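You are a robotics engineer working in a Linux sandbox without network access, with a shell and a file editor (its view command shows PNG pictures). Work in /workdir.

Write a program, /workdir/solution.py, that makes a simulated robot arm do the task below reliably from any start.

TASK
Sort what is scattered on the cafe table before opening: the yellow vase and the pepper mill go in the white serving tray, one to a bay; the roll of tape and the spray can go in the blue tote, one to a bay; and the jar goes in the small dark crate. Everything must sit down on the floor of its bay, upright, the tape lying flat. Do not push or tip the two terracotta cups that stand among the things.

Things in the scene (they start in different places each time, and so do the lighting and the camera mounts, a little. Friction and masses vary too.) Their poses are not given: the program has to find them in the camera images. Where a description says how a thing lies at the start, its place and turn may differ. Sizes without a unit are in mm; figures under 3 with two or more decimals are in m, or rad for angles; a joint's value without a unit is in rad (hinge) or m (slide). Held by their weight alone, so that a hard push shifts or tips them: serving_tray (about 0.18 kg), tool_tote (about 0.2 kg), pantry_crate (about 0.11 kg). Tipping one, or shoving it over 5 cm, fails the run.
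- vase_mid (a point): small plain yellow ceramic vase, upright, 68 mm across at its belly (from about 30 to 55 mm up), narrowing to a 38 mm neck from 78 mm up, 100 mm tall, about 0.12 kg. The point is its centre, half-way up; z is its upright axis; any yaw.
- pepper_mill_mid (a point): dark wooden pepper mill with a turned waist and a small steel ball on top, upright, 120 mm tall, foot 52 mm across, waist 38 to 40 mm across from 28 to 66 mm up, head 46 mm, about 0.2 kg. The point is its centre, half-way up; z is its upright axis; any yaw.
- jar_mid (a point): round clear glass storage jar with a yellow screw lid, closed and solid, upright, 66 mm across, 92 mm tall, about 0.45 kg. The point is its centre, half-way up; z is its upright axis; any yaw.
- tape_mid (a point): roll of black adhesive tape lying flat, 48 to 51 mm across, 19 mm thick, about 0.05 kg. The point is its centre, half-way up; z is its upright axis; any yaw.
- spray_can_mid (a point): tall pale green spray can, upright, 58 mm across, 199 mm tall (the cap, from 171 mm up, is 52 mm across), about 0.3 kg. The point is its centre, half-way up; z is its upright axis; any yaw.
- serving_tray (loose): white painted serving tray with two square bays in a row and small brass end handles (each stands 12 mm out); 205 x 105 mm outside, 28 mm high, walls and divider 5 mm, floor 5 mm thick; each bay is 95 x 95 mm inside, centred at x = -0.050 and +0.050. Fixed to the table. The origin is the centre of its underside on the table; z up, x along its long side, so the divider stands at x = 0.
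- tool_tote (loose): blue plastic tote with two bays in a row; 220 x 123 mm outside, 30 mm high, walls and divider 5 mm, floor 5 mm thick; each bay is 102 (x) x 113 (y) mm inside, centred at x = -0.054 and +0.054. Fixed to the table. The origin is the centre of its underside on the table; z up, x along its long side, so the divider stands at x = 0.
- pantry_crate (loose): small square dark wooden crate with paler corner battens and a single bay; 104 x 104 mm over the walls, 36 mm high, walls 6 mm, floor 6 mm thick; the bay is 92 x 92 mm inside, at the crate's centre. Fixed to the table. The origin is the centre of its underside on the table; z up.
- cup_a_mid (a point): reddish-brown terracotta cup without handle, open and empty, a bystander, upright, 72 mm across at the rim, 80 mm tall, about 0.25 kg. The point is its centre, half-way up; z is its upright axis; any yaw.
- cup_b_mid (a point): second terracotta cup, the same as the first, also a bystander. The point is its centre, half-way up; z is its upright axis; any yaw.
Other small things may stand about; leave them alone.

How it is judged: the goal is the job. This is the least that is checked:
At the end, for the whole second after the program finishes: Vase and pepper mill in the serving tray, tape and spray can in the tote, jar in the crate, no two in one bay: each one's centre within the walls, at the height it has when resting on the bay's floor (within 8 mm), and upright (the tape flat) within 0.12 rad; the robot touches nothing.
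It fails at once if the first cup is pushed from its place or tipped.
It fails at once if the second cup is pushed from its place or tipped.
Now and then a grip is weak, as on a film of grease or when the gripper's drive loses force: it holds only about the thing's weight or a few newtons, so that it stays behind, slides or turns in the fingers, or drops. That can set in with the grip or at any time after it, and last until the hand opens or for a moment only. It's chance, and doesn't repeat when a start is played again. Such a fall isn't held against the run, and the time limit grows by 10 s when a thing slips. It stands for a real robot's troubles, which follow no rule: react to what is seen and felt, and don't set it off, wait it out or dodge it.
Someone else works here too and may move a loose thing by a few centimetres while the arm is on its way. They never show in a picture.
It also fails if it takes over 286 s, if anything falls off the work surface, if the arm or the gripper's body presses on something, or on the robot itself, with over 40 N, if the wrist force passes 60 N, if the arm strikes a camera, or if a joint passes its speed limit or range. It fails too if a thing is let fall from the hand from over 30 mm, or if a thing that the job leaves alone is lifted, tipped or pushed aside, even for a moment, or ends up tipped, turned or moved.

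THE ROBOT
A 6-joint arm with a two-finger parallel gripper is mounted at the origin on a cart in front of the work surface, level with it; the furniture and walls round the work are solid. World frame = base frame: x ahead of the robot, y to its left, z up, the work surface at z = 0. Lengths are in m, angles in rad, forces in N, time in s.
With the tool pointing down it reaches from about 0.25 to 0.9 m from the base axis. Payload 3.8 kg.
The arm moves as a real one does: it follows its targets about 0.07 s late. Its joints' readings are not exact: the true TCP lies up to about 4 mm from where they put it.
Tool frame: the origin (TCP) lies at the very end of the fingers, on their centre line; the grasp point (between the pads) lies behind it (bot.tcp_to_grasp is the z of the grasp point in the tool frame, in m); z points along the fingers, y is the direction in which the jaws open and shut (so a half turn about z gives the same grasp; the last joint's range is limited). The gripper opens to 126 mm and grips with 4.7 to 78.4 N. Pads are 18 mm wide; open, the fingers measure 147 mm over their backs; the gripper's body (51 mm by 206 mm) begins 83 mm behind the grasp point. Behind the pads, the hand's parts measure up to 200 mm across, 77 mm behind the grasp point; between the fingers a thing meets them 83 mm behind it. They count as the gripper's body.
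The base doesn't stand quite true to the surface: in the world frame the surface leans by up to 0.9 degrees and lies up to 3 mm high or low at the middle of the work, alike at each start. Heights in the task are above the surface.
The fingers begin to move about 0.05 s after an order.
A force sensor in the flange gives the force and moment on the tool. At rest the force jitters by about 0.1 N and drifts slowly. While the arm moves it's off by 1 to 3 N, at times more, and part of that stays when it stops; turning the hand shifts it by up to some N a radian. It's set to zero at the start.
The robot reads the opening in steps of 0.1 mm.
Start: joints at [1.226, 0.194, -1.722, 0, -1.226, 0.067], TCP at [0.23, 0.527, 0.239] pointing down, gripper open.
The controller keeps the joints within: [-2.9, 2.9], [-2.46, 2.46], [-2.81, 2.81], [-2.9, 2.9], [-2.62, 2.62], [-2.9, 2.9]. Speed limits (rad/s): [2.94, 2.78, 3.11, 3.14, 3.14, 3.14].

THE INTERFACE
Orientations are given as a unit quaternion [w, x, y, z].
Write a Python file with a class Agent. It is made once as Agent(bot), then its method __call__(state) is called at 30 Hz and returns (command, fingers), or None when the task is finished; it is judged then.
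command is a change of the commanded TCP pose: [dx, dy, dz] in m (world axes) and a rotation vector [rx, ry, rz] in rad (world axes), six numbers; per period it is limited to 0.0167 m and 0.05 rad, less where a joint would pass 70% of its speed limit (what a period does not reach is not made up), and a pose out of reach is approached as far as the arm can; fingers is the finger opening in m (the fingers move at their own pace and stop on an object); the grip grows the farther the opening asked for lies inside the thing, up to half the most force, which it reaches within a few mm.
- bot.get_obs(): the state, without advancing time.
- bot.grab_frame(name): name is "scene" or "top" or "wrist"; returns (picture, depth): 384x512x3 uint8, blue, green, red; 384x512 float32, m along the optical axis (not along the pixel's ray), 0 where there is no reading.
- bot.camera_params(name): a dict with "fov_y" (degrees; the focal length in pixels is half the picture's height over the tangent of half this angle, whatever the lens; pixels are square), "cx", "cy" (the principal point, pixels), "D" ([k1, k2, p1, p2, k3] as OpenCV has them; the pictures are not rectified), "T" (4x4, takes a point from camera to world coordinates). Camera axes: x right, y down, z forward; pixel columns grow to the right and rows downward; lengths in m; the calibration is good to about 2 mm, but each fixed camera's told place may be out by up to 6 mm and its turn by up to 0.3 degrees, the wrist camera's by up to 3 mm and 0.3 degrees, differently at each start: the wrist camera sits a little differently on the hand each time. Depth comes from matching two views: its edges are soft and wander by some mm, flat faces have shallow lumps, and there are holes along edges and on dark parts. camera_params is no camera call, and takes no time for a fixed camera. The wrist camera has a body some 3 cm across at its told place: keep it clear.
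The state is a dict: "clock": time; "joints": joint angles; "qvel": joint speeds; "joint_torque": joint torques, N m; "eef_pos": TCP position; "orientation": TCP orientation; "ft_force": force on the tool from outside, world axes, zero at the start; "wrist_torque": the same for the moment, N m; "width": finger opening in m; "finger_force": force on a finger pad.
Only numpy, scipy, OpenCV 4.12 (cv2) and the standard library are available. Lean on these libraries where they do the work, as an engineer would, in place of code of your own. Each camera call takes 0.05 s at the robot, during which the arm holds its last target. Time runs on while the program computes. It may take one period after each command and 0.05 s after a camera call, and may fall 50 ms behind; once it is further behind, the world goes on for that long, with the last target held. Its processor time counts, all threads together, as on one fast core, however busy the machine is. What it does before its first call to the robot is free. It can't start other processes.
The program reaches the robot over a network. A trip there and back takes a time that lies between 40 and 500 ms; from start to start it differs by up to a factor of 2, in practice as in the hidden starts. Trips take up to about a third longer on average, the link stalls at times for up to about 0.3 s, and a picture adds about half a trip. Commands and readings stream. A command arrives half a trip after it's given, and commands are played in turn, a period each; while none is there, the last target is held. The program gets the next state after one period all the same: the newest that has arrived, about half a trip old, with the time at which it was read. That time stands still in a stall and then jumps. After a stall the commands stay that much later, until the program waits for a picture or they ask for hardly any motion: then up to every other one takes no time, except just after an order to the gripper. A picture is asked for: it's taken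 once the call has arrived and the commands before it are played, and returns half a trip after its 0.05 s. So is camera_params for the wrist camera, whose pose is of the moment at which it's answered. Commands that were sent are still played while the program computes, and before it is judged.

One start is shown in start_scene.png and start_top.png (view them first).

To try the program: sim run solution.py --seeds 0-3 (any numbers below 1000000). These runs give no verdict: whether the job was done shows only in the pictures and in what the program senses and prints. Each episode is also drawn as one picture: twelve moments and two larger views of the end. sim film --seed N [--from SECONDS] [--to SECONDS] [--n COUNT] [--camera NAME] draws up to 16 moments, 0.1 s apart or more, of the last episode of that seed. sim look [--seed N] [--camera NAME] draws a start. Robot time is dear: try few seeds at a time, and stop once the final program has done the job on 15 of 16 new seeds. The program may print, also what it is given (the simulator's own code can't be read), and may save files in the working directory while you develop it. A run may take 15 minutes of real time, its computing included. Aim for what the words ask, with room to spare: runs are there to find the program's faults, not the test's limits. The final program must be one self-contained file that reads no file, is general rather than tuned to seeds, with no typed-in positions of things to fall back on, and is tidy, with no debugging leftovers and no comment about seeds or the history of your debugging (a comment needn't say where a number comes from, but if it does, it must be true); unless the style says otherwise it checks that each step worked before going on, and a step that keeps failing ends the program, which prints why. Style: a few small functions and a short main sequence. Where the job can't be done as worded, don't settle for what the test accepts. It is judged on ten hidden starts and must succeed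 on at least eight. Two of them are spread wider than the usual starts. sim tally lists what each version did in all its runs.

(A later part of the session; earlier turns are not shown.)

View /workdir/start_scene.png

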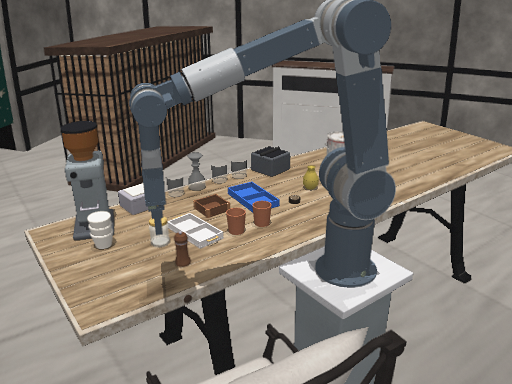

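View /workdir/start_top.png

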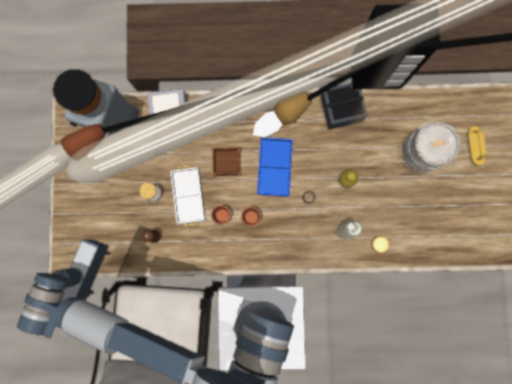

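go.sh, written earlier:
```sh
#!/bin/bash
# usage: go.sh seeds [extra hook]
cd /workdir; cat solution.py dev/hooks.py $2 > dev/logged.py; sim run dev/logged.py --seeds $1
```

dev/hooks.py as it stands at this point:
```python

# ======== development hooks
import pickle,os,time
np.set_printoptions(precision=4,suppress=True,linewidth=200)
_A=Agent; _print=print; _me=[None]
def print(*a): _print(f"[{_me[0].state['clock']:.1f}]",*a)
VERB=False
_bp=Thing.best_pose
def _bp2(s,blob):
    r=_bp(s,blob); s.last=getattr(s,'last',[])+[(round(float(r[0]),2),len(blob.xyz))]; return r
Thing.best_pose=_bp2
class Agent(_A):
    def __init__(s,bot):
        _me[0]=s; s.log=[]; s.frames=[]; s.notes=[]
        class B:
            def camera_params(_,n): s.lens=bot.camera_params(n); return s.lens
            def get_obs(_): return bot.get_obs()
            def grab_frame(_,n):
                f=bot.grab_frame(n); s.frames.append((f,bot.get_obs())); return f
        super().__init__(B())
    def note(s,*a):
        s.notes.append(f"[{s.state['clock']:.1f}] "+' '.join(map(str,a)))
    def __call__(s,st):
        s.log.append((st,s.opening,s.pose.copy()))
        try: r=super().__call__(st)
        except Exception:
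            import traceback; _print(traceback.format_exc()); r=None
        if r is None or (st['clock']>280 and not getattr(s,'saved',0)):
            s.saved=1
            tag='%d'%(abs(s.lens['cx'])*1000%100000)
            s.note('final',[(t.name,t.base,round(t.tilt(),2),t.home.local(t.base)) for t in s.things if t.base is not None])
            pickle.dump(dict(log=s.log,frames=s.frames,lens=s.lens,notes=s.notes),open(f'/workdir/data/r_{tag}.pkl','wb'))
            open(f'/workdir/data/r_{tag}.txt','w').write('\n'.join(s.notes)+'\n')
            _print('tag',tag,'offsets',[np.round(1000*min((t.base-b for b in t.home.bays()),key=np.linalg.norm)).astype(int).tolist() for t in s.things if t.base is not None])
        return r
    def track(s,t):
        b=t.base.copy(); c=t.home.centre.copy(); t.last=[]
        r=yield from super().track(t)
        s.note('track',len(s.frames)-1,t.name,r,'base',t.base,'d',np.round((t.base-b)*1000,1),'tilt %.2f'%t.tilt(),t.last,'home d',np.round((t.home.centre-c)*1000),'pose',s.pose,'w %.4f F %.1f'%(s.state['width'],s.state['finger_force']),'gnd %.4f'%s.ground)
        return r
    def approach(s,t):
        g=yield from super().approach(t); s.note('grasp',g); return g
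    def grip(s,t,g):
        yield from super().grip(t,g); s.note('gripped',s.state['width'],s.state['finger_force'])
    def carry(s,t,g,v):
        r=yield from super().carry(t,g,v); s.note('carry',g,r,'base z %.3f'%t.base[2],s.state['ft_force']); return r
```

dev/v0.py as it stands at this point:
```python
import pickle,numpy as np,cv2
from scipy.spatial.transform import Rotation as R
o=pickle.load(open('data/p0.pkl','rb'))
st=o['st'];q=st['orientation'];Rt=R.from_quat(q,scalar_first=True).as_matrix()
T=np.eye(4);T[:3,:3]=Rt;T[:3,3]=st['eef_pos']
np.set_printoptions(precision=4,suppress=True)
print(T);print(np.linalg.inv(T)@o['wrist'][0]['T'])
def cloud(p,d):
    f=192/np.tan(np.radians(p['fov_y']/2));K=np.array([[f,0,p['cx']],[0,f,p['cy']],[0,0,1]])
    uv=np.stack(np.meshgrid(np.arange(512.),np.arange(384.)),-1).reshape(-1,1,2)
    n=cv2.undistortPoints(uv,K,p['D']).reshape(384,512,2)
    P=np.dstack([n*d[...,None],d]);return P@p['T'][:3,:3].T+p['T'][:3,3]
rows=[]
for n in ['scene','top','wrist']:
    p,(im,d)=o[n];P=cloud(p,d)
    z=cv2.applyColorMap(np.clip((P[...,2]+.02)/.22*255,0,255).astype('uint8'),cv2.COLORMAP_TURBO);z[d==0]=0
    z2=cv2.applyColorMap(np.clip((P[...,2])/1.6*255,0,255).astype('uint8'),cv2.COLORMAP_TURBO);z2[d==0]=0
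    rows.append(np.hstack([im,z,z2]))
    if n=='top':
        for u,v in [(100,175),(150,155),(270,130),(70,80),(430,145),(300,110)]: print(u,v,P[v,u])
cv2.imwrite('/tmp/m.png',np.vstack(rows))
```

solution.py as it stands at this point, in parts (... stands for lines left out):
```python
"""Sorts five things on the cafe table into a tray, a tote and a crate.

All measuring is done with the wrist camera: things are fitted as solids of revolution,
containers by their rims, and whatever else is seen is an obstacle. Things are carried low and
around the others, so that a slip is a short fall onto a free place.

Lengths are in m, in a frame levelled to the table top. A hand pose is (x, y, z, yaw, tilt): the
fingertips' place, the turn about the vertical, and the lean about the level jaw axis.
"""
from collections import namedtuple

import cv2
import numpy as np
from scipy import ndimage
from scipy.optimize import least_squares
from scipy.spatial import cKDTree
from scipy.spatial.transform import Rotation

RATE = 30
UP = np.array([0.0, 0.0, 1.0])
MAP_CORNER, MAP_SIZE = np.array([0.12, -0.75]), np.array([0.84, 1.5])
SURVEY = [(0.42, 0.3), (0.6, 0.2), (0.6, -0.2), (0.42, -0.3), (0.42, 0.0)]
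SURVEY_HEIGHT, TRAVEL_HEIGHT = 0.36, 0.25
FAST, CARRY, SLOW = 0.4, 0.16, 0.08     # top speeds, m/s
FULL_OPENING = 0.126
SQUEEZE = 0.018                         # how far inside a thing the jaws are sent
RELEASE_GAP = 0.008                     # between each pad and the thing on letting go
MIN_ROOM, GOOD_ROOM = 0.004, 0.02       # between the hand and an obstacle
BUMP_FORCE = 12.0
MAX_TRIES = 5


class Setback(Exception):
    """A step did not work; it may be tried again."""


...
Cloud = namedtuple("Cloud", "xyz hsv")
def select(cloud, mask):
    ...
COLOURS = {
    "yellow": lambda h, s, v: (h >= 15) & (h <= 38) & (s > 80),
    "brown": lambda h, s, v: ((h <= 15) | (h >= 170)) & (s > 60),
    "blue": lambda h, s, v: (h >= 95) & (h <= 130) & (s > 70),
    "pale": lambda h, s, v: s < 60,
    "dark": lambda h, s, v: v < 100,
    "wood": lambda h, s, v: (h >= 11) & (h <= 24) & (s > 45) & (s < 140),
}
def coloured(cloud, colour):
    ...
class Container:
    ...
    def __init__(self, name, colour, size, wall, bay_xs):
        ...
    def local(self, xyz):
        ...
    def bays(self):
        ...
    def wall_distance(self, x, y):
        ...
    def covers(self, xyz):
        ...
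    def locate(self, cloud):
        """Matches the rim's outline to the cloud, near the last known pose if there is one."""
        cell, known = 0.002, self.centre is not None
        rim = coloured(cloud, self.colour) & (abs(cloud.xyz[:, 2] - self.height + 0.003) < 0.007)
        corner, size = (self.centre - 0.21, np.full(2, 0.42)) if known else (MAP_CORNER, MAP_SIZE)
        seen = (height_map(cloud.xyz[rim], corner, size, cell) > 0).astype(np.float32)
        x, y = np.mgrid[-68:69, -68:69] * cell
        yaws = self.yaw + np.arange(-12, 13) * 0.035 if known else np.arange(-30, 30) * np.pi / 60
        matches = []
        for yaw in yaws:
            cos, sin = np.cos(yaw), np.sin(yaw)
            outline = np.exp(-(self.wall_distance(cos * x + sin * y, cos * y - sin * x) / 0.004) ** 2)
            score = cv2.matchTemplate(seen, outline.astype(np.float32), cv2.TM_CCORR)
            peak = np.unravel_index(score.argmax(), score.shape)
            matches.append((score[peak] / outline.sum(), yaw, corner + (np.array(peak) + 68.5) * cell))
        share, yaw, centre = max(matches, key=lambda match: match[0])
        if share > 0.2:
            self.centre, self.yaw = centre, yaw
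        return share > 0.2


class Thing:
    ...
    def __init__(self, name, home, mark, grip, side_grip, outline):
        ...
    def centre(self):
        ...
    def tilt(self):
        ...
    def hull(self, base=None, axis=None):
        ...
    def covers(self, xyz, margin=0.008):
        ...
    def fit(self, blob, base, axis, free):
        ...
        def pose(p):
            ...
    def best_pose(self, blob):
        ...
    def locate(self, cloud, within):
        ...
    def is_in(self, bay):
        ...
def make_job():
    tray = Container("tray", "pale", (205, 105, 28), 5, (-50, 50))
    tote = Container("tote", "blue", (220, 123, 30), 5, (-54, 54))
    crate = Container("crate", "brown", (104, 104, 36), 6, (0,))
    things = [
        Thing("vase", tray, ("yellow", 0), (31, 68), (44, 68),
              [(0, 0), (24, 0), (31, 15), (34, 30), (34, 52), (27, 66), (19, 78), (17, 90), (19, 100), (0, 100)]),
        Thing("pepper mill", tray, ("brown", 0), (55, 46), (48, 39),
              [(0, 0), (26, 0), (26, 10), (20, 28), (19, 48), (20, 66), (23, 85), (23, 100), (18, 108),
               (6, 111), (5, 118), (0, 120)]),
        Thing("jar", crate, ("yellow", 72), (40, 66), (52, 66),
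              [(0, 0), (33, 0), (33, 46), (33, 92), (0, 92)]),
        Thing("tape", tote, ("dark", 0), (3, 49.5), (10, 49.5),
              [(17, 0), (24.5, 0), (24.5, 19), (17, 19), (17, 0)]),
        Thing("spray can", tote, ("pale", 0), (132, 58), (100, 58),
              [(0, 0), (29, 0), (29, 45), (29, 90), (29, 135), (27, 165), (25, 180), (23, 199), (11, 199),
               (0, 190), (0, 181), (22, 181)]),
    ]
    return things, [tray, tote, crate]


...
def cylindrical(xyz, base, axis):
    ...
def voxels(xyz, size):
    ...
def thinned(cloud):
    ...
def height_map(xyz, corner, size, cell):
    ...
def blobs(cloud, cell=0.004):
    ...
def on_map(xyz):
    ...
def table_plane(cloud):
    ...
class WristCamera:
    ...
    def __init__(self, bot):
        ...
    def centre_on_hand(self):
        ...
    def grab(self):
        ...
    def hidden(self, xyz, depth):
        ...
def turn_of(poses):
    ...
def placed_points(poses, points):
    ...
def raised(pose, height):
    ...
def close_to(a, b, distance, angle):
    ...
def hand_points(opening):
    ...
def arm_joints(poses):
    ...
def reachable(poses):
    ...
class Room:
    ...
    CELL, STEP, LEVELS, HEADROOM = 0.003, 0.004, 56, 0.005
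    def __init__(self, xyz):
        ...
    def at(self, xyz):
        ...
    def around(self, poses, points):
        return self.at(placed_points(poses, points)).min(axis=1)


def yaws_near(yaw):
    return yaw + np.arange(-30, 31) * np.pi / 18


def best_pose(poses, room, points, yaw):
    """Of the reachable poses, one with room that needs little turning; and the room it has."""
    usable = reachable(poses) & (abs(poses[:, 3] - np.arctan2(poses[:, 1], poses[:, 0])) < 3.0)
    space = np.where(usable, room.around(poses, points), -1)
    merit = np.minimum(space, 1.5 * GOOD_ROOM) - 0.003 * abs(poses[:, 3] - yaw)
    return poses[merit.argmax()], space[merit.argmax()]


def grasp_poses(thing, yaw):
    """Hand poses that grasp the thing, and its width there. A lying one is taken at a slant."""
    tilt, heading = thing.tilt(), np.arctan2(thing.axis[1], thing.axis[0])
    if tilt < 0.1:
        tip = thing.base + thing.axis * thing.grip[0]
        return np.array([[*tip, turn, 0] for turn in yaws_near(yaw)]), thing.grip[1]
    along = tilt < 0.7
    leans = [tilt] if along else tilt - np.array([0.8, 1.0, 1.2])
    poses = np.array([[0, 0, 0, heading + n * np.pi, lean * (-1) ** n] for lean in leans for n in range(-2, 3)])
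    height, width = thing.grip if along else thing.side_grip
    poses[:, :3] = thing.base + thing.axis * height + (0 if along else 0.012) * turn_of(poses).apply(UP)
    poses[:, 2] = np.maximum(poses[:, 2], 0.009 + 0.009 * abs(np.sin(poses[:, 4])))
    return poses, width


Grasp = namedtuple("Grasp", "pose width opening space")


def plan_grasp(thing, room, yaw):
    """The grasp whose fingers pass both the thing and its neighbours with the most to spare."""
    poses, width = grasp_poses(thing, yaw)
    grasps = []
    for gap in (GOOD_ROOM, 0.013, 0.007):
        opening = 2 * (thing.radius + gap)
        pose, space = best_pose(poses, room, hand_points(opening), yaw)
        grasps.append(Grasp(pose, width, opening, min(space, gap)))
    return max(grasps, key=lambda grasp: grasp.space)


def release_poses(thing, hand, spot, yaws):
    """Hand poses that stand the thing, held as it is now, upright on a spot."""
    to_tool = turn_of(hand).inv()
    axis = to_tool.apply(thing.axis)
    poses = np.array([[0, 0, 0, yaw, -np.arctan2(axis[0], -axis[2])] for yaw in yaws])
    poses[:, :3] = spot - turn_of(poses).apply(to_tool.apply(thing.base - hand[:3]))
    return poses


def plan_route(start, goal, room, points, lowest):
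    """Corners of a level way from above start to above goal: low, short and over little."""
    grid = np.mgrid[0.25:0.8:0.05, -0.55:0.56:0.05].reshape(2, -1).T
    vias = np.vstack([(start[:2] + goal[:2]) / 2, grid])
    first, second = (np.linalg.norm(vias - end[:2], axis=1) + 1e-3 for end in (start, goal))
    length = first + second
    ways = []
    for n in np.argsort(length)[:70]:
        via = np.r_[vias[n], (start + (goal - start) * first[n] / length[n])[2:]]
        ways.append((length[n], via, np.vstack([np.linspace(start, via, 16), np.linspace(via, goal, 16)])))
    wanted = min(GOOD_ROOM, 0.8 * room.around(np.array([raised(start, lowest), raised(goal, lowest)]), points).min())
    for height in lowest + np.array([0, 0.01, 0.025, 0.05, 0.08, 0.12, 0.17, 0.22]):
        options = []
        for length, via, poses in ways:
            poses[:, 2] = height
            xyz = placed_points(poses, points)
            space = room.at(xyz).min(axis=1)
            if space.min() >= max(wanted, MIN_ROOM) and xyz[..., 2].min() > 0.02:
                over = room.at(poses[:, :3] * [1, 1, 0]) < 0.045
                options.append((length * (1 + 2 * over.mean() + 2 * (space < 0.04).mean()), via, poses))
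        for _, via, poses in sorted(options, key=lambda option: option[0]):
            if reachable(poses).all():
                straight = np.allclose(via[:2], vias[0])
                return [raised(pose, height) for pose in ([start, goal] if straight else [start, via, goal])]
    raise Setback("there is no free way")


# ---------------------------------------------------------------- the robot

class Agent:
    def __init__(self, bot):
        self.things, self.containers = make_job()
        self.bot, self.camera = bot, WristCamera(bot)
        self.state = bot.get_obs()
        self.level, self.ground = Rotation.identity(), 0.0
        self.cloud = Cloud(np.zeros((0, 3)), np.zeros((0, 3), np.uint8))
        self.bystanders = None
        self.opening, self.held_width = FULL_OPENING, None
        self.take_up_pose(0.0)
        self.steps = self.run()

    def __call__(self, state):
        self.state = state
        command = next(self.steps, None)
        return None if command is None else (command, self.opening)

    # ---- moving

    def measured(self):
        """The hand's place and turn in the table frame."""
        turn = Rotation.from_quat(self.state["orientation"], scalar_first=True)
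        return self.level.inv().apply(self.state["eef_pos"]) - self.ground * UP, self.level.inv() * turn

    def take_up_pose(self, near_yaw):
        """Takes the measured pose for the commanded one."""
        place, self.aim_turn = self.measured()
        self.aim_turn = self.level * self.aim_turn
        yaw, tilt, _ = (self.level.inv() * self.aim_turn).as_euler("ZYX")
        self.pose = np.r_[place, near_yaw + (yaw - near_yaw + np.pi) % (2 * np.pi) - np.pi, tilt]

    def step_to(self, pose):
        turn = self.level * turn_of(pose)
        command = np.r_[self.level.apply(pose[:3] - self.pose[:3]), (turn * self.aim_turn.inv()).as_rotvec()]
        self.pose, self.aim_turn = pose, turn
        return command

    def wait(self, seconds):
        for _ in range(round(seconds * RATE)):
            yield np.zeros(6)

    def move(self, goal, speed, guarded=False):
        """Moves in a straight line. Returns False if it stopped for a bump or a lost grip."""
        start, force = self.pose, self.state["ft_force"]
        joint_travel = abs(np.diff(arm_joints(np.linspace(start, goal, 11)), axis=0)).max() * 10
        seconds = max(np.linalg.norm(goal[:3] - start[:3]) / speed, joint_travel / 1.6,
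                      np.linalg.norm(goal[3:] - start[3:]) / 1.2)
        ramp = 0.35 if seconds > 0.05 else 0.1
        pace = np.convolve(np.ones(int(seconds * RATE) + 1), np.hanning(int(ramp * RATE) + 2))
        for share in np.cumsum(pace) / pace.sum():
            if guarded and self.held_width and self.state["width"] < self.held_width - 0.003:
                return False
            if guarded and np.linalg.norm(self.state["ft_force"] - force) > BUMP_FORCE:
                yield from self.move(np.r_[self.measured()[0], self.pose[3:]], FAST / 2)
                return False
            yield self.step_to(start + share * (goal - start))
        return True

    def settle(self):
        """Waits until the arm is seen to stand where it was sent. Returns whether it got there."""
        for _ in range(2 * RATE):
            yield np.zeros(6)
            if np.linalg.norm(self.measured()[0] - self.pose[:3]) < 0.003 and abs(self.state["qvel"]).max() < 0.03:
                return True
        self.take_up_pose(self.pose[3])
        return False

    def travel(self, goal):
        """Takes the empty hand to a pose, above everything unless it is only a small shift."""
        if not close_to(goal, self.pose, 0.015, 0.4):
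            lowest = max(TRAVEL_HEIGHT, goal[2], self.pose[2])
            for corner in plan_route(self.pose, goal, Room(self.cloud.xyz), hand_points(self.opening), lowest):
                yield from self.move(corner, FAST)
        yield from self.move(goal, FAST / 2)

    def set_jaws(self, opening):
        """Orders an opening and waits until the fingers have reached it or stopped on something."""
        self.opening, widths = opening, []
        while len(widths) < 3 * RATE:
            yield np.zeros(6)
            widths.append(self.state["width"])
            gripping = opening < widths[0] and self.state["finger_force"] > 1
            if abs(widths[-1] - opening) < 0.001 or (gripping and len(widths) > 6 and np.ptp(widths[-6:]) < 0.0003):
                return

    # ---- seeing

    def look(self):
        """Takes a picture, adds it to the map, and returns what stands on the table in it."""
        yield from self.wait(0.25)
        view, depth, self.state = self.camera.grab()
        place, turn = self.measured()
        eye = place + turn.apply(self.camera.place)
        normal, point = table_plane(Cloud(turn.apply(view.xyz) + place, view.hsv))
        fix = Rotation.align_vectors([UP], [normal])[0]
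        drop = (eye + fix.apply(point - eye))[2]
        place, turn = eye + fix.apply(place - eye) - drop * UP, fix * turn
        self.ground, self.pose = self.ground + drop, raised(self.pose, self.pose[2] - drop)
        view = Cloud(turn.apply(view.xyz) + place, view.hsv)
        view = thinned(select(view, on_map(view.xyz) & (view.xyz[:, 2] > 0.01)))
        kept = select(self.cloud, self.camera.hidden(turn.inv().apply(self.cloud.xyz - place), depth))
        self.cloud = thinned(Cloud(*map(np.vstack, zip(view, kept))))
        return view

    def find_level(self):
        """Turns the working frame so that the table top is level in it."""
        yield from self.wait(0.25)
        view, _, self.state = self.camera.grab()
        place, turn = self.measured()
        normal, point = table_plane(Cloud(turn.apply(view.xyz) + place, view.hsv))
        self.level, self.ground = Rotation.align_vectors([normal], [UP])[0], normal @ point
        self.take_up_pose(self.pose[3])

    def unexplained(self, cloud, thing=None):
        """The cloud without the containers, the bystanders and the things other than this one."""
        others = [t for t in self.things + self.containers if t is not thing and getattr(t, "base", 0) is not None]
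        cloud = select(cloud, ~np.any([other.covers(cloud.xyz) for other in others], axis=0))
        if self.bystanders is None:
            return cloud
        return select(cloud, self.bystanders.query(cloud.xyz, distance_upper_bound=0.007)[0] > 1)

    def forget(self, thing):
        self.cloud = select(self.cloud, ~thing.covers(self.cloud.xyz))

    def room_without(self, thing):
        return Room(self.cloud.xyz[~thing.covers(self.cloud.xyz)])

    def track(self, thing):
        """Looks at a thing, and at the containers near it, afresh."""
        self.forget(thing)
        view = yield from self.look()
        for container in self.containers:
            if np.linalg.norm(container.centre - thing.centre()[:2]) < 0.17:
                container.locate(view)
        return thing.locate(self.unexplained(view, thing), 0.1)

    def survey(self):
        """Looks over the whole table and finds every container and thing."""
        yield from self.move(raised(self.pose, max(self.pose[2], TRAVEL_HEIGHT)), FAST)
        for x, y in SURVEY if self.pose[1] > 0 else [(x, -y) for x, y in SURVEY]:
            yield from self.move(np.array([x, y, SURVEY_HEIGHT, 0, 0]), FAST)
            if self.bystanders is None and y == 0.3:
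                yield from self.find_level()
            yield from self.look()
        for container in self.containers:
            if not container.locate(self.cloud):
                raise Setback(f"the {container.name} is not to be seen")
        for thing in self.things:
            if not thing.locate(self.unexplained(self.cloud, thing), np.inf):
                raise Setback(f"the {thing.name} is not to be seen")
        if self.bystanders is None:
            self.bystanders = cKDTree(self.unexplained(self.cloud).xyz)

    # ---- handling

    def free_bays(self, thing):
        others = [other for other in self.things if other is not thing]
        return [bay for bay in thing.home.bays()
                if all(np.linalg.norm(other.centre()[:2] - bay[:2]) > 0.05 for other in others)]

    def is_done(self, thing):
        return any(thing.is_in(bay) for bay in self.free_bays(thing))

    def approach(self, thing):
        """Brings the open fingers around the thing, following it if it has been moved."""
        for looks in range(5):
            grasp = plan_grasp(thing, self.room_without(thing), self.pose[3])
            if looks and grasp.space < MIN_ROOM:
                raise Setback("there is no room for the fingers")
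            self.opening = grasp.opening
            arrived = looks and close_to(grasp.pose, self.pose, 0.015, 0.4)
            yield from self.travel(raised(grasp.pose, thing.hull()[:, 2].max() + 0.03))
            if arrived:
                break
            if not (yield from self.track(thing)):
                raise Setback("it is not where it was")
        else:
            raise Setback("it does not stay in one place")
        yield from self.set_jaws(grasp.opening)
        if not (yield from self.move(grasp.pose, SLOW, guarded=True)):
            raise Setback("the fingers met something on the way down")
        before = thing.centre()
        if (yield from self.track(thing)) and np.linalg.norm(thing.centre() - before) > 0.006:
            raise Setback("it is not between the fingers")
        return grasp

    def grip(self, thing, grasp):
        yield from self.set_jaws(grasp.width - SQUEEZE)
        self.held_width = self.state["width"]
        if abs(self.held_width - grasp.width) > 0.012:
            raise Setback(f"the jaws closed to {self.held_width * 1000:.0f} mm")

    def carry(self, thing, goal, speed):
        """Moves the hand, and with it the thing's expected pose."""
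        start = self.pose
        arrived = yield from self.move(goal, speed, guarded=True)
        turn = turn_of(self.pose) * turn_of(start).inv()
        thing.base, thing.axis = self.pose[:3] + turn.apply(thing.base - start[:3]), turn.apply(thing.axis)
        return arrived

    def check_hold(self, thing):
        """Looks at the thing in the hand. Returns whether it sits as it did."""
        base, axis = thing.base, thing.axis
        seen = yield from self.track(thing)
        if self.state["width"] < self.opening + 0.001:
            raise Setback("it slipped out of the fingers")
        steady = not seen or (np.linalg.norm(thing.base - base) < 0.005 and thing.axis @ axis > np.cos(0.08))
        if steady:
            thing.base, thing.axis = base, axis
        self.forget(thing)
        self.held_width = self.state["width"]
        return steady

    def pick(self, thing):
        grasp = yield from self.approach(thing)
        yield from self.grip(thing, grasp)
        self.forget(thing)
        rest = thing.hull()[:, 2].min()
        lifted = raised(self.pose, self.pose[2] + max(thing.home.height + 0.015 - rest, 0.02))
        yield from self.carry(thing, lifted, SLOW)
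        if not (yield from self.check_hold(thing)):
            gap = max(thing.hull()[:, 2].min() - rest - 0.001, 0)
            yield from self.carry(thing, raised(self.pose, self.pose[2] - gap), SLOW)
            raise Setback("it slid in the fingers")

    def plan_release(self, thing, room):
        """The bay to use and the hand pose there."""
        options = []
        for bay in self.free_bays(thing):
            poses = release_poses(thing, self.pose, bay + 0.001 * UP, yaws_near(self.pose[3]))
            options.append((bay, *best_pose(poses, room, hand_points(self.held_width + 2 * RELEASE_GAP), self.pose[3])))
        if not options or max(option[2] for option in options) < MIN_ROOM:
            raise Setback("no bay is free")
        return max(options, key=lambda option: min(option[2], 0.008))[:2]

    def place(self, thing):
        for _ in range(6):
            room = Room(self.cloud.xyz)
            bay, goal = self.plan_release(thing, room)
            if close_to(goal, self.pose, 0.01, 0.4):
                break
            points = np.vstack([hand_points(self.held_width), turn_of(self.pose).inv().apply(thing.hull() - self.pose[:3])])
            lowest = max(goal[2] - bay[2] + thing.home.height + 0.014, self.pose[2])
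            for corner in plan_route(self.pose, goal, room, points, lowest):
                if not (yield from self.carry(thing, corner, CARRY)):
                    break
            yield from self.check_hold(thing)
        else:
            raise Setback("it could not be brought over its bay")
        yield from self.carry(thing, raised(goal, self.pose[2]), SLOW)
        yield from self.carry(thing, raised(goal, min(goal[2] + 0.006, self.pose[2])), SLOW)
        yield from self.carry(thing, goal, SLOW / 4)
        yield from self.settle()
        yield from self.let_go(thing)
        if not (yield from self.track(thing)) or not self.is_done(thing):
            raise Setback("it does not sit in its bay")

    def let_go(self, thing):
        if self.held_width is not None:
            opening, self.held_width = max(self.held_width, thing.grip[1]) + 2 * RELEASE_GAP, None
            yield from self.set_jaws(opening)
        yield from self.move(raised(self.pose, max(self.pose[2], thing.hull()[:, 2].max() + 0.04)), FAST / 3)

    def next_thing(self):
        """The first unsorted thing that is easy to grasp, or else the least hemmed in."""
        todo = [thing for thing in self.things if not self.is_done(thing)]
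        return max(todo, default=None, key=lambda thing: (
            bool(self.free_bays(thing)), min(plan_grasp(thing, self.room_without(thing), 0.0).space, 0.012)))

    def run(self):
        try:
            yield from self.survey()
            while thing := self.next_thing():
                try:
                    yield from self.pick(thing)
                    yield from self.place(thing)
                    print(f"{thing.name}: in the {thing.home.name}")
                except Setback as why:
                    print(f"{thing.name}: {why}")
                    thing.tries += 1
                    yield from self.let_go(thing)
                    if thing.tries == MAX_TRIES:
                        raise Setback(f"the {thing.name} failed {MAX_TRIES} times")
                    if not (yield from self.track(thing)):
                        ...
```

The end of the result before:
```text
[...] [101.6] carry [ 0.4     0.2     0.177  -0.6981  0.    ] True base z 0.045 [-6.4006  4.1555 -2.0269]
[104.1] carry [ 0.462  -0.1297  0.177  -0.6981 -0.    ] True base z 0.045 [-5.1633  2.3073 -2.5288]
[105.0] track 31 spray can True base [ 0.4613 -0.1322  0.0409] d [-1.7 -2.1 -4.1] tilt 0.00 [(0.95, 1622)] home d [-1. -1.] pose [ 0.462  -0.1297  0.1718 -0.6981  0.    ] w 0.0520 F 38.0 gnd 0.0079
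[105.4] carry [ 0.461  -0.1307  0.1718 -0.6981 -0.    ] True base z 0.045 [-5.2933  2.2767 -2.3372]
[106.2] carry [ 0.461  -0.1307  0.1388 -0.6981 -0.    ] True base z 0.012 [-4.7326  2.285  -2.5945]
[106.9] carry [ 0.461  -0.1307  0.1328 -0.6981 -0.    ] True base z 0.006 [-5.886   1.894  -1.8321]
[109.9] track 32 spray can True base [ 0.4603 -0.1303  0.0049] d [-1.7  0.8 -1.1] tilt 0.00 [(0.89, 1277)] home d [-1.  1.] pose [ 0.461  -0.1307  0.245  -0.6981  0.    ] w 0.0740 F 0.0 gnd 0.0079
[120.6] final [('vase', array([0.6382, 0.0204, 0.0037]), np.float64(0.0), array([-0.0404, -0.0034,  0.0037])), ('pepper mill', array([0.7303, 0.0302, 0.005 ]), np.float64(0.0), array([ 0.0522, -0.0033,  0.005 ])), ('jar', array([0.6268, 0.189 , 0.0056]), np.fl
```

```bash
cd /workdir; cat > dev/replay.py <<'E'
import sys,pickle,numpy as np,cv2;sys.path.insert(0,'/workdir')
import solution as S
np.set_printoptions(precision=4,suppress=True,linewidth=200)
def replay(tag,until):
    o=pickle.load(open(f'/workdir/data/r_{tag}.pkl','rb'))
    class B:
        i=-1
        def camera_params(s,n): return o['lens']
        def get_obs(s): return o['frames'][max(s.i,0)][1]
        def grab_frame(s,n): s.i+=1; return o['frames'][s.i][0]
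    b=B();a=S.Agent(b)
    for st,_,_ in o['log']:
        if b.i>=until: break
        if a(st) is None: break
    return a
def draw(a,name='/tmp/m.png',xyz=None):
    xyz=a.cloud.xyz if xyz is None else xyz
    H=S.height_map(xyz,S.MAP_CORNER,S.MAP_SIZE,.002)[::-1,::-1]
    z=cv2.applyColorMap(np.clip(H/.2*255,0,255).astype('uint8'),cv2.COLORMAP_TURBO);z[H==0]=255
    cv2.imwrite(name,cv2.resize(z,None,fx=2,fy=2,interpolation=0))
if __name__=='__main__':
    a=replay(sys.argv[1],int(sys.argv[2]));draw(a)
    p=a.cloud.xyz;m=(np.linalg.norm(p[:,:2]-a.pose[:2],axis=1)<.12)&(p[:,2]>.04);print(a.pose,m.sum());print(S.turn_of(a.pose).inv().apply(p[m]-a.pose[:3])[::max(1,m.sum()//25)])
E
python3 dev/replay.py 57620 11
```

View /tmp/m.png

```text
vase: no bay is free
[ 0.6336  0.0237  0.0799 -0.8727  0.    ] 0
[]
```

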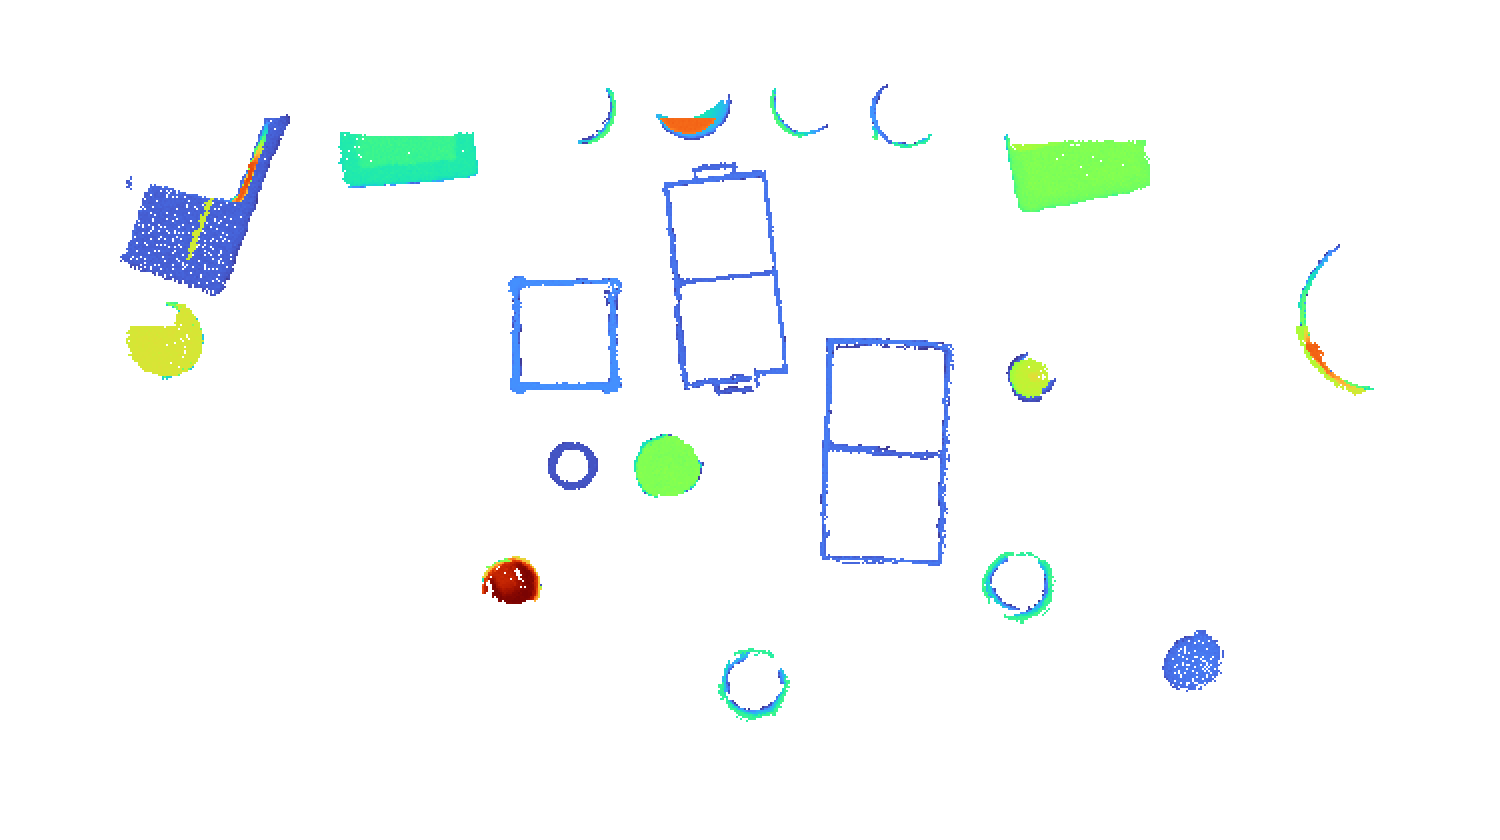

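```bash
cd /workdir; python3 - <<'E'
s=open('solution.py').read()
def rep(a,b):
    global s
    assert s.count(a)==1,a
    s=s.replace(a,b)
rep("""Lengths are in m, in a frame levelled to the table top.""","""Lengths are in m, heights from the table top as last seen.""")
rep("""SURVEY = [(0.42, 0.3), (0.6, 0.2), (0.6, -0.2), (0.42, -0.3), (0.42, 0.0)]
SURVEY_HEIGHT, TRAVEL_HEIGHT = 0.36, 0.25
""","""SURVEY = np.array([(0.42, 0.3, 0.36, 0, 0), (0.56, 0.27, 0.36, 0, -0.35), (0.56, -0.27, 0.36, 0, -0.35),
                   (0.42, -0.3, 0.36, 0, 0), (0.44, 0.0, 0.36, 0, 0)])
TRAVEL_HEIGHT = 0.25
""")
rep("BUMP_FORCE = 12.0\n","FIRM_GRIP, BUMP_FORCE = 25.0, 12.0      # N\n")
rep("(31, 68), (44, 68)","(34, 64), (44, 64)")
rep("(55, 46), (48, 39)","(55, 44), (48, 39)")
rep("(132, 58), (100, 58)","(132, 55), (100, 55)")
rep("""            score = cv2.matchTemplate(seen, outline.astype(np.float32), cv2.TM_CCORR)
            peak = np.unravel_index(score.argmax(), score.shape)
            matches.append((score[peak] / outline.sum(), yaw, corner + (np.array(peak) + 68.5) * cell))
""","""            score = cv2.matchTemplate(seen, (outline / outline.sum()).astype(np.float32), cv2.TM_CCORR)
            centres = corner + (np.dstack(np.indices(score.shape)) + 68.5) * cell
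            if known:
                score -= 2 * np.linalg.norm(centres - self.centre, axis=2) + 0.1 * abs(yaw - self.yaw)
            matches.append((score.max(), yaw, centres.reshape(-1, 2)[score.argmax()]))
""")
rep("""    merit = np.minimum(space, 1.5 * GOOD_ROOM) - 0.003 * abs(poses[:, 3] - yaw)
""","""    there = np.array([close_to(pose, hand, 0.02, 0.01) for pose in poses])
    merit = np.minimum(space, 1.5 * GOOD_ROOM) * (1 + there) - 0.003 * abs(poses[:, 3] - hand[3])
""")
rep("def best_pose(poses, room, points, yaw):","def roomiest(poses, room, points, hand):")
rep("def plan_grasp(thing, room, yaw):","def plan_grasp(thing, room, hand):")
rep("grasp_poses(thing, yaw)\n    grasps","grasp_poses(thing, hand[3])\n    grasps")
rep("best_pose(poses, room, hand_points(opening), yaw)","roomiest(poses, room, hand_points(opening), hand)")
a=s.index("def release_poses(");b=s.index("def plan_route(")
s=s[:a]+'''def plan_release(hold, spots, room, hand):
    """The first spot where the held thing can be stood upright, and the hand pose for that."""
    poses = np.array([[0, 0, 0, yaw, -np.arctan2(hold.axis[0], -hold.axis[2])] for yaw in yaws_near(hand[3])])
    for spot in spots:
        poses[:, :3] = spot + 0.002 * UP - turn_of(poses).apply(hold.base)
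        goal, space = roomiest(poses, room, hand_points(hold.width + 2 * RELEASE_GAP), hand)
        if space >= MIN_ROOM:
            return spot, goal
    raise Setback("there is nowhere to put it")


'''+s[b:]
rep('''Grasp = namedtuple("Grasp", "pose width opening space")
''','''Grasp = namedtuple("Grasp", "pose width opening space")
Hold = namedtuple("Hold", "base axis width")    # a held thing's pose in the tool frame
''')
s=s[:s.index("class Agent:")]+'''class Agent:
    """Each step is a generator that yields one motion command per period."""

    def __init__(self, bot):
        self.things, self.containers = make_job()
        self.camera, self.state = WristCamera(bot), bot.get_obs()
        self.cloud = Cloud(np.zeros((0, 3)), np.zeros((0, 3), np.uint8))
        self.ground, self.bystanders = 0.0, None
        self.opening, self.hold = FULL_OPENING, None
        self.pose = np.zeros(5)
        self.take_up_pose()
        self.steps = self.run()

    def __call__(self, state):
        self.state = state
        command = next(self.steps, None)
        return None if command is None else (command, self.opening)

    # ---- moving

    def measured(self):
        return self.state["eef_pos"] - self.ground * UP, Rotation.from_quat(self.state["orientation"], scalar_first=True)

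    def take_up_pose(self):
        """Takes the measured pose for the commanded one."""
        place, self.turn = self.measured()
        yaw, tilt, _ = self.turn.as_euler("ZYX")
        self.pose = np.r_[place, self.pose[3] + (yaw - self.pose[3] + np.pi) % (2 * np.pi) - np.pi, tilt]

    def wait(self, seconds):
        for _ in range(round(seconds * RATE)):
            yield np.zeros(6)

    def move(self, goal, speed, guarded=False):
        """Moves in a straight line. Returns False if it stopped for a failing grip or a bump."""
        start, before = self.pose, self.state
        joint_travel = abs(np.diff(arm_joints(np.linspace(start, goal, 11)), axis=0)).max() * 10
        seconds = max(np.linalg.norm(goal[:3] - start[:3]) / speed, joint_travel / 1.6,
                      np.linalg.norm(goal[3:] - start[3:]) / 1.2)
        ramp = 0.35 if seconds > 0.05 else 0.1
        pace = np.convolve(np.ones(int(seconds * RATE) + 1), np.hanning(int(ramp * RATE) + 2))
        for share in np.cumsum(pace) / pace.sum():
            if self.hold and (self.state["width"] < before["width"] - 0.003
                              or self.state["finger_force"] < 0.3 * before["finger_force"]):
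                return False
            if guarded and np.linalg.norm(self.state["ft_force"] - before["ft_force"]) > BUMP_FORCE:
                yield from self.move(np.r_[self.measured()[0], self.pose[3:]], FAST / 2)
                return False
            pose = start + share * (goal - start)
            command = np.r_[(pose - self.pose)[:3], (turn_of(pose) * self.turn.inv()).as_rotvec()]
            self.pose, self.turn = pose, turn_of(pose)
            yield command
        return True

    def travel(self, goal):
        """Takes the empty hand to a pose, above everything unless it is only a small shift."""
        if not close_to(goal, self.pose, 0.015, 0.4):
            lowest = max(TRAVEL_HEIGHT, goal[2], self.pose[2])
            for corner in plan_route(self.pose, goal, Room(self.cloud.xyz), hand_points(self.opening), lowest):
                yield from self.move(corner, FAST)
        yield from self.move(goal, FAST / 2)

    def set_jaws(self, opening):
        """Orders an opening and waits until the fingers have reached it or stopped on something."""
        self.opening, widths = opening, {}
        for _ in range(3 * RATE):
            yield np.zeros(6)
            widths[self.state["clock"]] = width = self.state["width"]
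            still = len(widths) > 8 and np.ptp(list(widths.values())[-8:]) < 0.0003
            if abs(width - opening) < 0.001 or (opening < width and still and self.state["finger_force"] > 0.2):
                return

    # ---- seeing

    def look(self):
        """Takes a picture, adds it to the map, and returns what stands on the table in it."""
        yield from self.wait(0.25)
        view, depth, self.state = self.camera.grab()
        place, turn = self.measured()
        if np.linalg.norm(place - self.pose[:3]) > 0.006 and abs(self.state["qvel"]).max() < 0.03:
            self.take_up_pose()
        normal, point = table_plane(Cloud(turn.apply(view.xyz) + place, view.hsv))
        rise = place[2] - normal @ (place - point)
        place, turn = place - rise * UP, Rotation.align_vectors([UP], [normal])[0] * turn
        self.ground, self.pose = self.ground + rise, raised(self.pose, self.pose[2] - rise)
        view = Cloud(turn.apply(view.xyz) + place, view.hsv)
        view = thinned(select(view, on_map(view.xyz) & (view.xyz[:, 2] > 0.01)))
        kept = select(self.cloud, self.camera.hidden(turn.inv().apply(self.cloud.xyz - place), depth))
        self.cloud = thinned(Cloud(*map(np.vstack, zip(view, kept))))
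        return view

    def unexplained(self, cloud, thing=None):
        """The cloud without the containers, the bystanders and the things other than this one."""
        known = self.containers + [other for other in self.things if other is not thing and other.base is not None]
        cloud = select(cloud, ~np.any([other.covers(cloud.xyz) for other in known], axis=0))
        if self.bystanders is None:
            return cloud
        return select(cloud, np.isinf(self.bystanders.query(cloud.xyz, distance_upper_bound=0.007)[0]))

    def forget(self, thing):
        self.cloud = select(self.cloud, ~thing.covers(self.cloud.xyz))

    def room_without(self, thing):
        return Room(self.cloud.xyz[~thing.covers(self.cloud.xyz)])

    def track(self, thing):
        """Looks afresh at a thing and at the containers near it. Returns whether it was found."""
        self.forget(thing)
        view = yield from self.look()
        for container in self.containers:
            if np.linalg.norm(container.centre - thing.centre()[:2]) < 0.17:
                container.locate(view)
        return thing.locate(self.unexplained(view, thing), 0.1)

    def survey(self):
        """Looks over the whole table, from other places if need be, until everything is found."""
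        yield from self.move(raised(self.pose, max(self.pose[2], TRAVEL_HEIGHT)), FAST)
        for shift in (0, -0.06, 0.04):
            side = 1 if self.pose[1] >= 0 else -1
            for pose in SURVEY * [1, side, 1, 1, 1] + [shift, shift, 0, 0, 0]:
                yield from self.move(pose, FAST)
                yield from self.look()
            missing = [container for container in self.containers if not container.locate(self.cloud)] or [
                thing for thing in self.things if not thing.locate(self.unexplained(self.cloud, thing), np.inf)]
            if not missing:
                return
        raise Setback(f"the {missing[0].name} is nowhere to be seen")

    # ---- choosing

    def free_bays(self, thing):
        others = np.vstack([other.hull() for other in self.things if other is not thing])
        return [bay for bay in thing.home.bays() if np.linalg.norm((others - bay)[:, :2], axis=1).min() > 0.042]

    def is_done(self, thing):
        return any(thing.is_in(bay) for bay in thing.home.bays())

    def spots_for(self, thing, room, urgent):
        """Where to stand the held thing: its bays, then the table; the nearest first if it is urgent."""
        def distance(spot):
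            return np.linalg.norm((spot - thing.centre())[:2])

        table = np.vstack([thing.centre() * [1, 1, 0], np.mgrid[0.3:0.7:0.03, -0.45:0.46:0.03, 0:1].reshape(3, -1).T])
        margin = np.r_[0.006, np.full(len(table) - 1, GOOD_ROOM)]
        free = (room.at(table) > thing.radius + margin) & ~np.any([c.covers(table) for c in self.containers], axis=0)
        spots = self.free_bays(thing) + sorted(table[free], key=distance)[:60]
        return sorted(spots, key=distance) if urgent else spots

    def next_thing(self):
        """The first unsorted thing that has a free bay and is easy to grasp, else the least hemmed in."""
        def ease(thing):
            space = plan_grasp(thing, self.room_without(thing), self.pose).space
            return space >= MIN_ROOM, bool(self.free_bays(thing)), min(space, 0.012)

        return max((thing for thing in self.things if not self.is_done(thing)), key=ease, default=None)

    # ---- handling

    def approach(self, thing):
        """Brings the open fingers over the thing, following it if it has been moved."""
        for looks in range(5):
            grasp = plan_grasp(thing, self.room_without(thing), self.pose)
            if grasp.space < MIN_ROOM:
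                raise Setback("there is no room for the fingers")
            self.opening = grasp.opening
            arrived = looks and close_to(grasp.pose, self.pose, 0.015, 0.4)
            yield from self.travel(raised(grasp.pose, max(thing.hull()[:, 2].max(), grasp.pose[2]) + 0.03))
            if arrived:
                return grasp
            if not (yield from self.track(thing)):
                raise Setback("it is not where it was")
        raise Setback("it does not stay in one place")

    def pick(self, thing):
        grasp = yield from self.approach(thing)
        yield from self.set_jaws(grasp.opening)
        if not (yield from self.move(grasp.pose, SLOW, guarded=True)):
            raise Setback("the fingers met something on the way down")
        before = thing.centre()
        if (yield from self.track(thing)) and np.linalg.norm(thing.centre() - before) > 0.007:
            raise Setback("it is not between the fingers")
        yield from self.set_jaws(grasp.width - SQUEEZE)
        width, force = self.state["width"], self.state["finger_force"]
        if abs(width - grasp.width) > 0.012 or force < FIRM_GRIP:
            self.opening = grasp.opening
            raise Setback(f"a poor grip, {force:.0f} N at {width * 1000:.0f} mm")
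        self.note_hold(thing)
        lift = max(thing.home.height + 0.015 - thing.hull()[:, 2].min(), 0.02)
        yield from self.carry(thing, raised(self.pose, self.pose[2] + lift), SLOW)

    def note_hold(self, thing):
        to_tool = self.turn.inv()
        self.hold = Hold(to_tool.apply(thing.base - self.pose[:3]), to_tool.apply(thing.axis), self.state["width"])
        self.forget(thing)

    def carry(self, thing, goal, speed):
        """Moves the hand, and with it the thing's expected pose."""
        arrived = yield from self.move(goal, speed, guarded=True)
        thing.base, thing.axis = self.pose[:3] + self.turn.apply(self.hold.base), self.turn.apply(self.hold.axis)
        return arrived

    def check_hold(self, thing):
        """Looks at the thing in the hand. Returns whether it is held firmly and sits as it did."""
        before = self.hold
        seen = yield from self.track(thing)
        if self.state["width"] < self.opening + 0.002:
            self.hold, self.opening = None, 2 * (thing.radius + RELEASE_GAP)
            raise Setback("it slipped out of the fingers")
        if seen:
            self.note_hold(thing)
        self.forget(thing)
        slide = abs((self.hold.base - before.base) @ before.axis)
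        return slide < 0.007 and self.hold.axis @ before.axis > np.cos(0.2) and self.state["finger_force"] > FIRM_GRIP

    def bring_over(self, thing, spot, goal, room):
        points = np.vstack([hand_points(self.hold.width), self.turn.inv().apply(thing.hull() - self.pose[:3])])
        lowest = max(goal[2] - spot[2] + thing.home.height + 0.012, self.pose[2])
        for corner in plan_route(self.pose, goal, room, points, lowest):
            if not (yield from self.carry(thing, corner, CARRY)):
                return

    def lower(self, thing, goal):
        """Lowers the thing onto its spot and lets go. Returns False, still holding, if it had to stop."""
        over, near = (raised(goal, max(z, goal[2])) for z in (self.pose[2], min(goal[2] + 0.006, self.pose[2])))
        for pose, speed in ((over, SLOW), (near, SLOW), (goal, SLOW / 4)):
            if not (yield from self.carry(thing, pose, speed)):
                return False
        yield from self.wait(0.3)
        self.hold, self.opening = None, self.hold.width + 2 * RELEASE_GAP
        return True

    def place(self, thing):
        """Stands the thing in its bay, or on the nearest free spot once the grip is unsteady."""
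        urgent = False
        for _ in range(8):
            urgent |= not (yield from self.check_hold(thing))
            room = Room(self.cloud.xyz)
            spot, goal = plan_release(self.hold, self.spots_for(thing, room, urgent), room, self.pose)
            if not close_to(goal, self.pose, 0.01, 0.3):
                yield from self.bring_over(thing, spot, goal, room)
            elif (yield from self.lower(thing, goal)):
                return "the grip was unsteady" if urgent else "it does not sit in its bay"
        raise Setback("it could not be set down")

    def back_off(self, thing):
        """Opens the jaws, rises, and finds the thing again."""
        yield from self.set_jaws(self.opening)
        yield from self.move(raised(self.pose, max(self.pose[2], thing.hull()[:, 2].max() + 0.05)), FAST / 3)
        if not (yield from self.track(thing)) or thing.tilt() > 0.1:
            yield from self.survey()

    def sort(self, thing):
        """One try at getting the thing into its bay."""
        try:
            yield from self.pick(thing)
            trouble = yield from self.place(thing)
        except Setback as why:
            if self.hold:
                raise Setback(f"the {thing.name} is still in the hand: {why}")
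            trouble = why
        yield from self.back_off(thing)
        thing.tries += 1
        print(f"{thing.name}: {'in the ' + thing.home.name if self.is_done(thing) else trouble}")
        if thing.tries >= MAX_TRIES and not self.is_done(thing):
            raise Setback(f"the {thing.name} failed {thing.tries} times")

    def run(self):
        try:
            yield from self.survey()
            self.bystanders = cKDTree(self.unexplained(self.cloud).xyz)
            while thing := self.next_thing():
                yield from self.sort(thing)
                if all(map(self.is_done, self.things)):
                    yield from self.survey()
            print("done: everything sits in its bay")
        except Setback as why:
            print(f"stopped: {why}")
'''
open('solution.py','w').write(s)
h=open('dev/hooks.py').read()
h=h.replace("""    def grip(s,t,g):
        yield from super().grip(t,g); s.note('gripped',s.state['width'],s.state['finger_force'])
""","")
open('dev/hooks.py','w').write(h)
E
rm data/r_*; dev/go.sh 2-5
```

```text
seed 2: ran (142.84 s, 13.03 s of it while the program computed)
  peaks (forces smoothed over 0.04 s; joint_speed as a share of its limit): {'wrist_N': 5.49, 'joint_speed': 0.49}; upsets: ['vase was moved 19 mm at 15.9 s']
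  printed:
    [35.0] vase: in the tray
    [55.1] pepper mill: in the tray
    [75.1] jar: in the crate
    [86.5] tape: a poor grip, 17 N at 48 mm
    [94.1] tape: a poor grip, 17 N at 48 mm
    [110.3] tape: in the tote
    [129.3] spray can: in the tote
    [140.1] done: everything sits in its bay
    tag 57620 offsets [[1, -4, -1], [-1, -3, -1], [-2, -3, -1], [3, 0, -1], [-1, 2, -1]]
seed 3: ran (130.37 s, 11.03 s of it while the program computed)
  peaks (forces smoothed over 0.04 s; joint_speed as a share of its limit): {'wrist_N': 4.81, 'joint_speed': 0.5}; upsets: ['vase was moved 25 mm at 15.7 s']
  printed:
    [35.9] vase: in the tray
    [56.3] pepper mill: in the tray
    [77.0] jar: in the crate
    [99.6] tape: in the tote
    [117.7] spray can: in the tote
    [127.9] done: everything sits in its bay
    tag 57620 offsets [[-1, -2, -2], [1, -1, 0], [2, 0, 0], [2, 2, -1], [4, -1, -1]]
seed 4: ran (108.53 s, 9.63 s of it while the program computed)
  peaks (forces smoothed over 0.04 s; joint_speed as a share of its limit): {'wrist_N': 40.61, 'joint_speed': 0.32}
  printed:
    [33.6] vase: in the tray
    [51.5] pepper mill: in the tray
    [71.3] jar: in the crate
    [81.0] tape: a poor grip, 7 N at 89 mm
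    [87.4] tape: a poor grip, 3 N at 89 mm
    [93.9] tape: a poor grip, 7 N at 89 mm
    [100.3] tape: a poor grip, 8 N at 89 mm
    [106.8] tape: a poor grip, 5 N at 89 mm
    [106.8] stopped: the tape failed 5 times
    tag 57620 offsets [[2, -1, -1], [1, -1, 0], [0, 0, 0], [-285, -392, -6], [-86, -374, -6]]
seed 5: ran (122.2 s, 9.76 s of it while the program computed)
  peaks (forces smoothed over 0.04 s; joint_speed as a share of its limit): {'wrist_N': 5.44, 'joint_speed': 0.36}
  printed:
    [33.1] vase: in the tray
    [56.0] pepper mill: in the tray
    [73.8] jar: in the crate
    [91.5] tape: in the tote
    [109.6] spray can: in the tote
    [120.1] done: everything sits in its bay
    tag 57620 offsets [[-4, 0, -2], [-3, 2, 0], [4, 4, -1], [1, 2, -1], [-2, 4, -1]]
seed 2 drawn, picture: /workdir/pics/film_11_2.png
seed 3 drawn, picture: /workdir/pics/film_11_3.png
seed 4 drawn, picture: /workdir/pics/film_11_4.png
seed 5 drawn, picture: /workdir/pics/film_11_5.png
4 run
```

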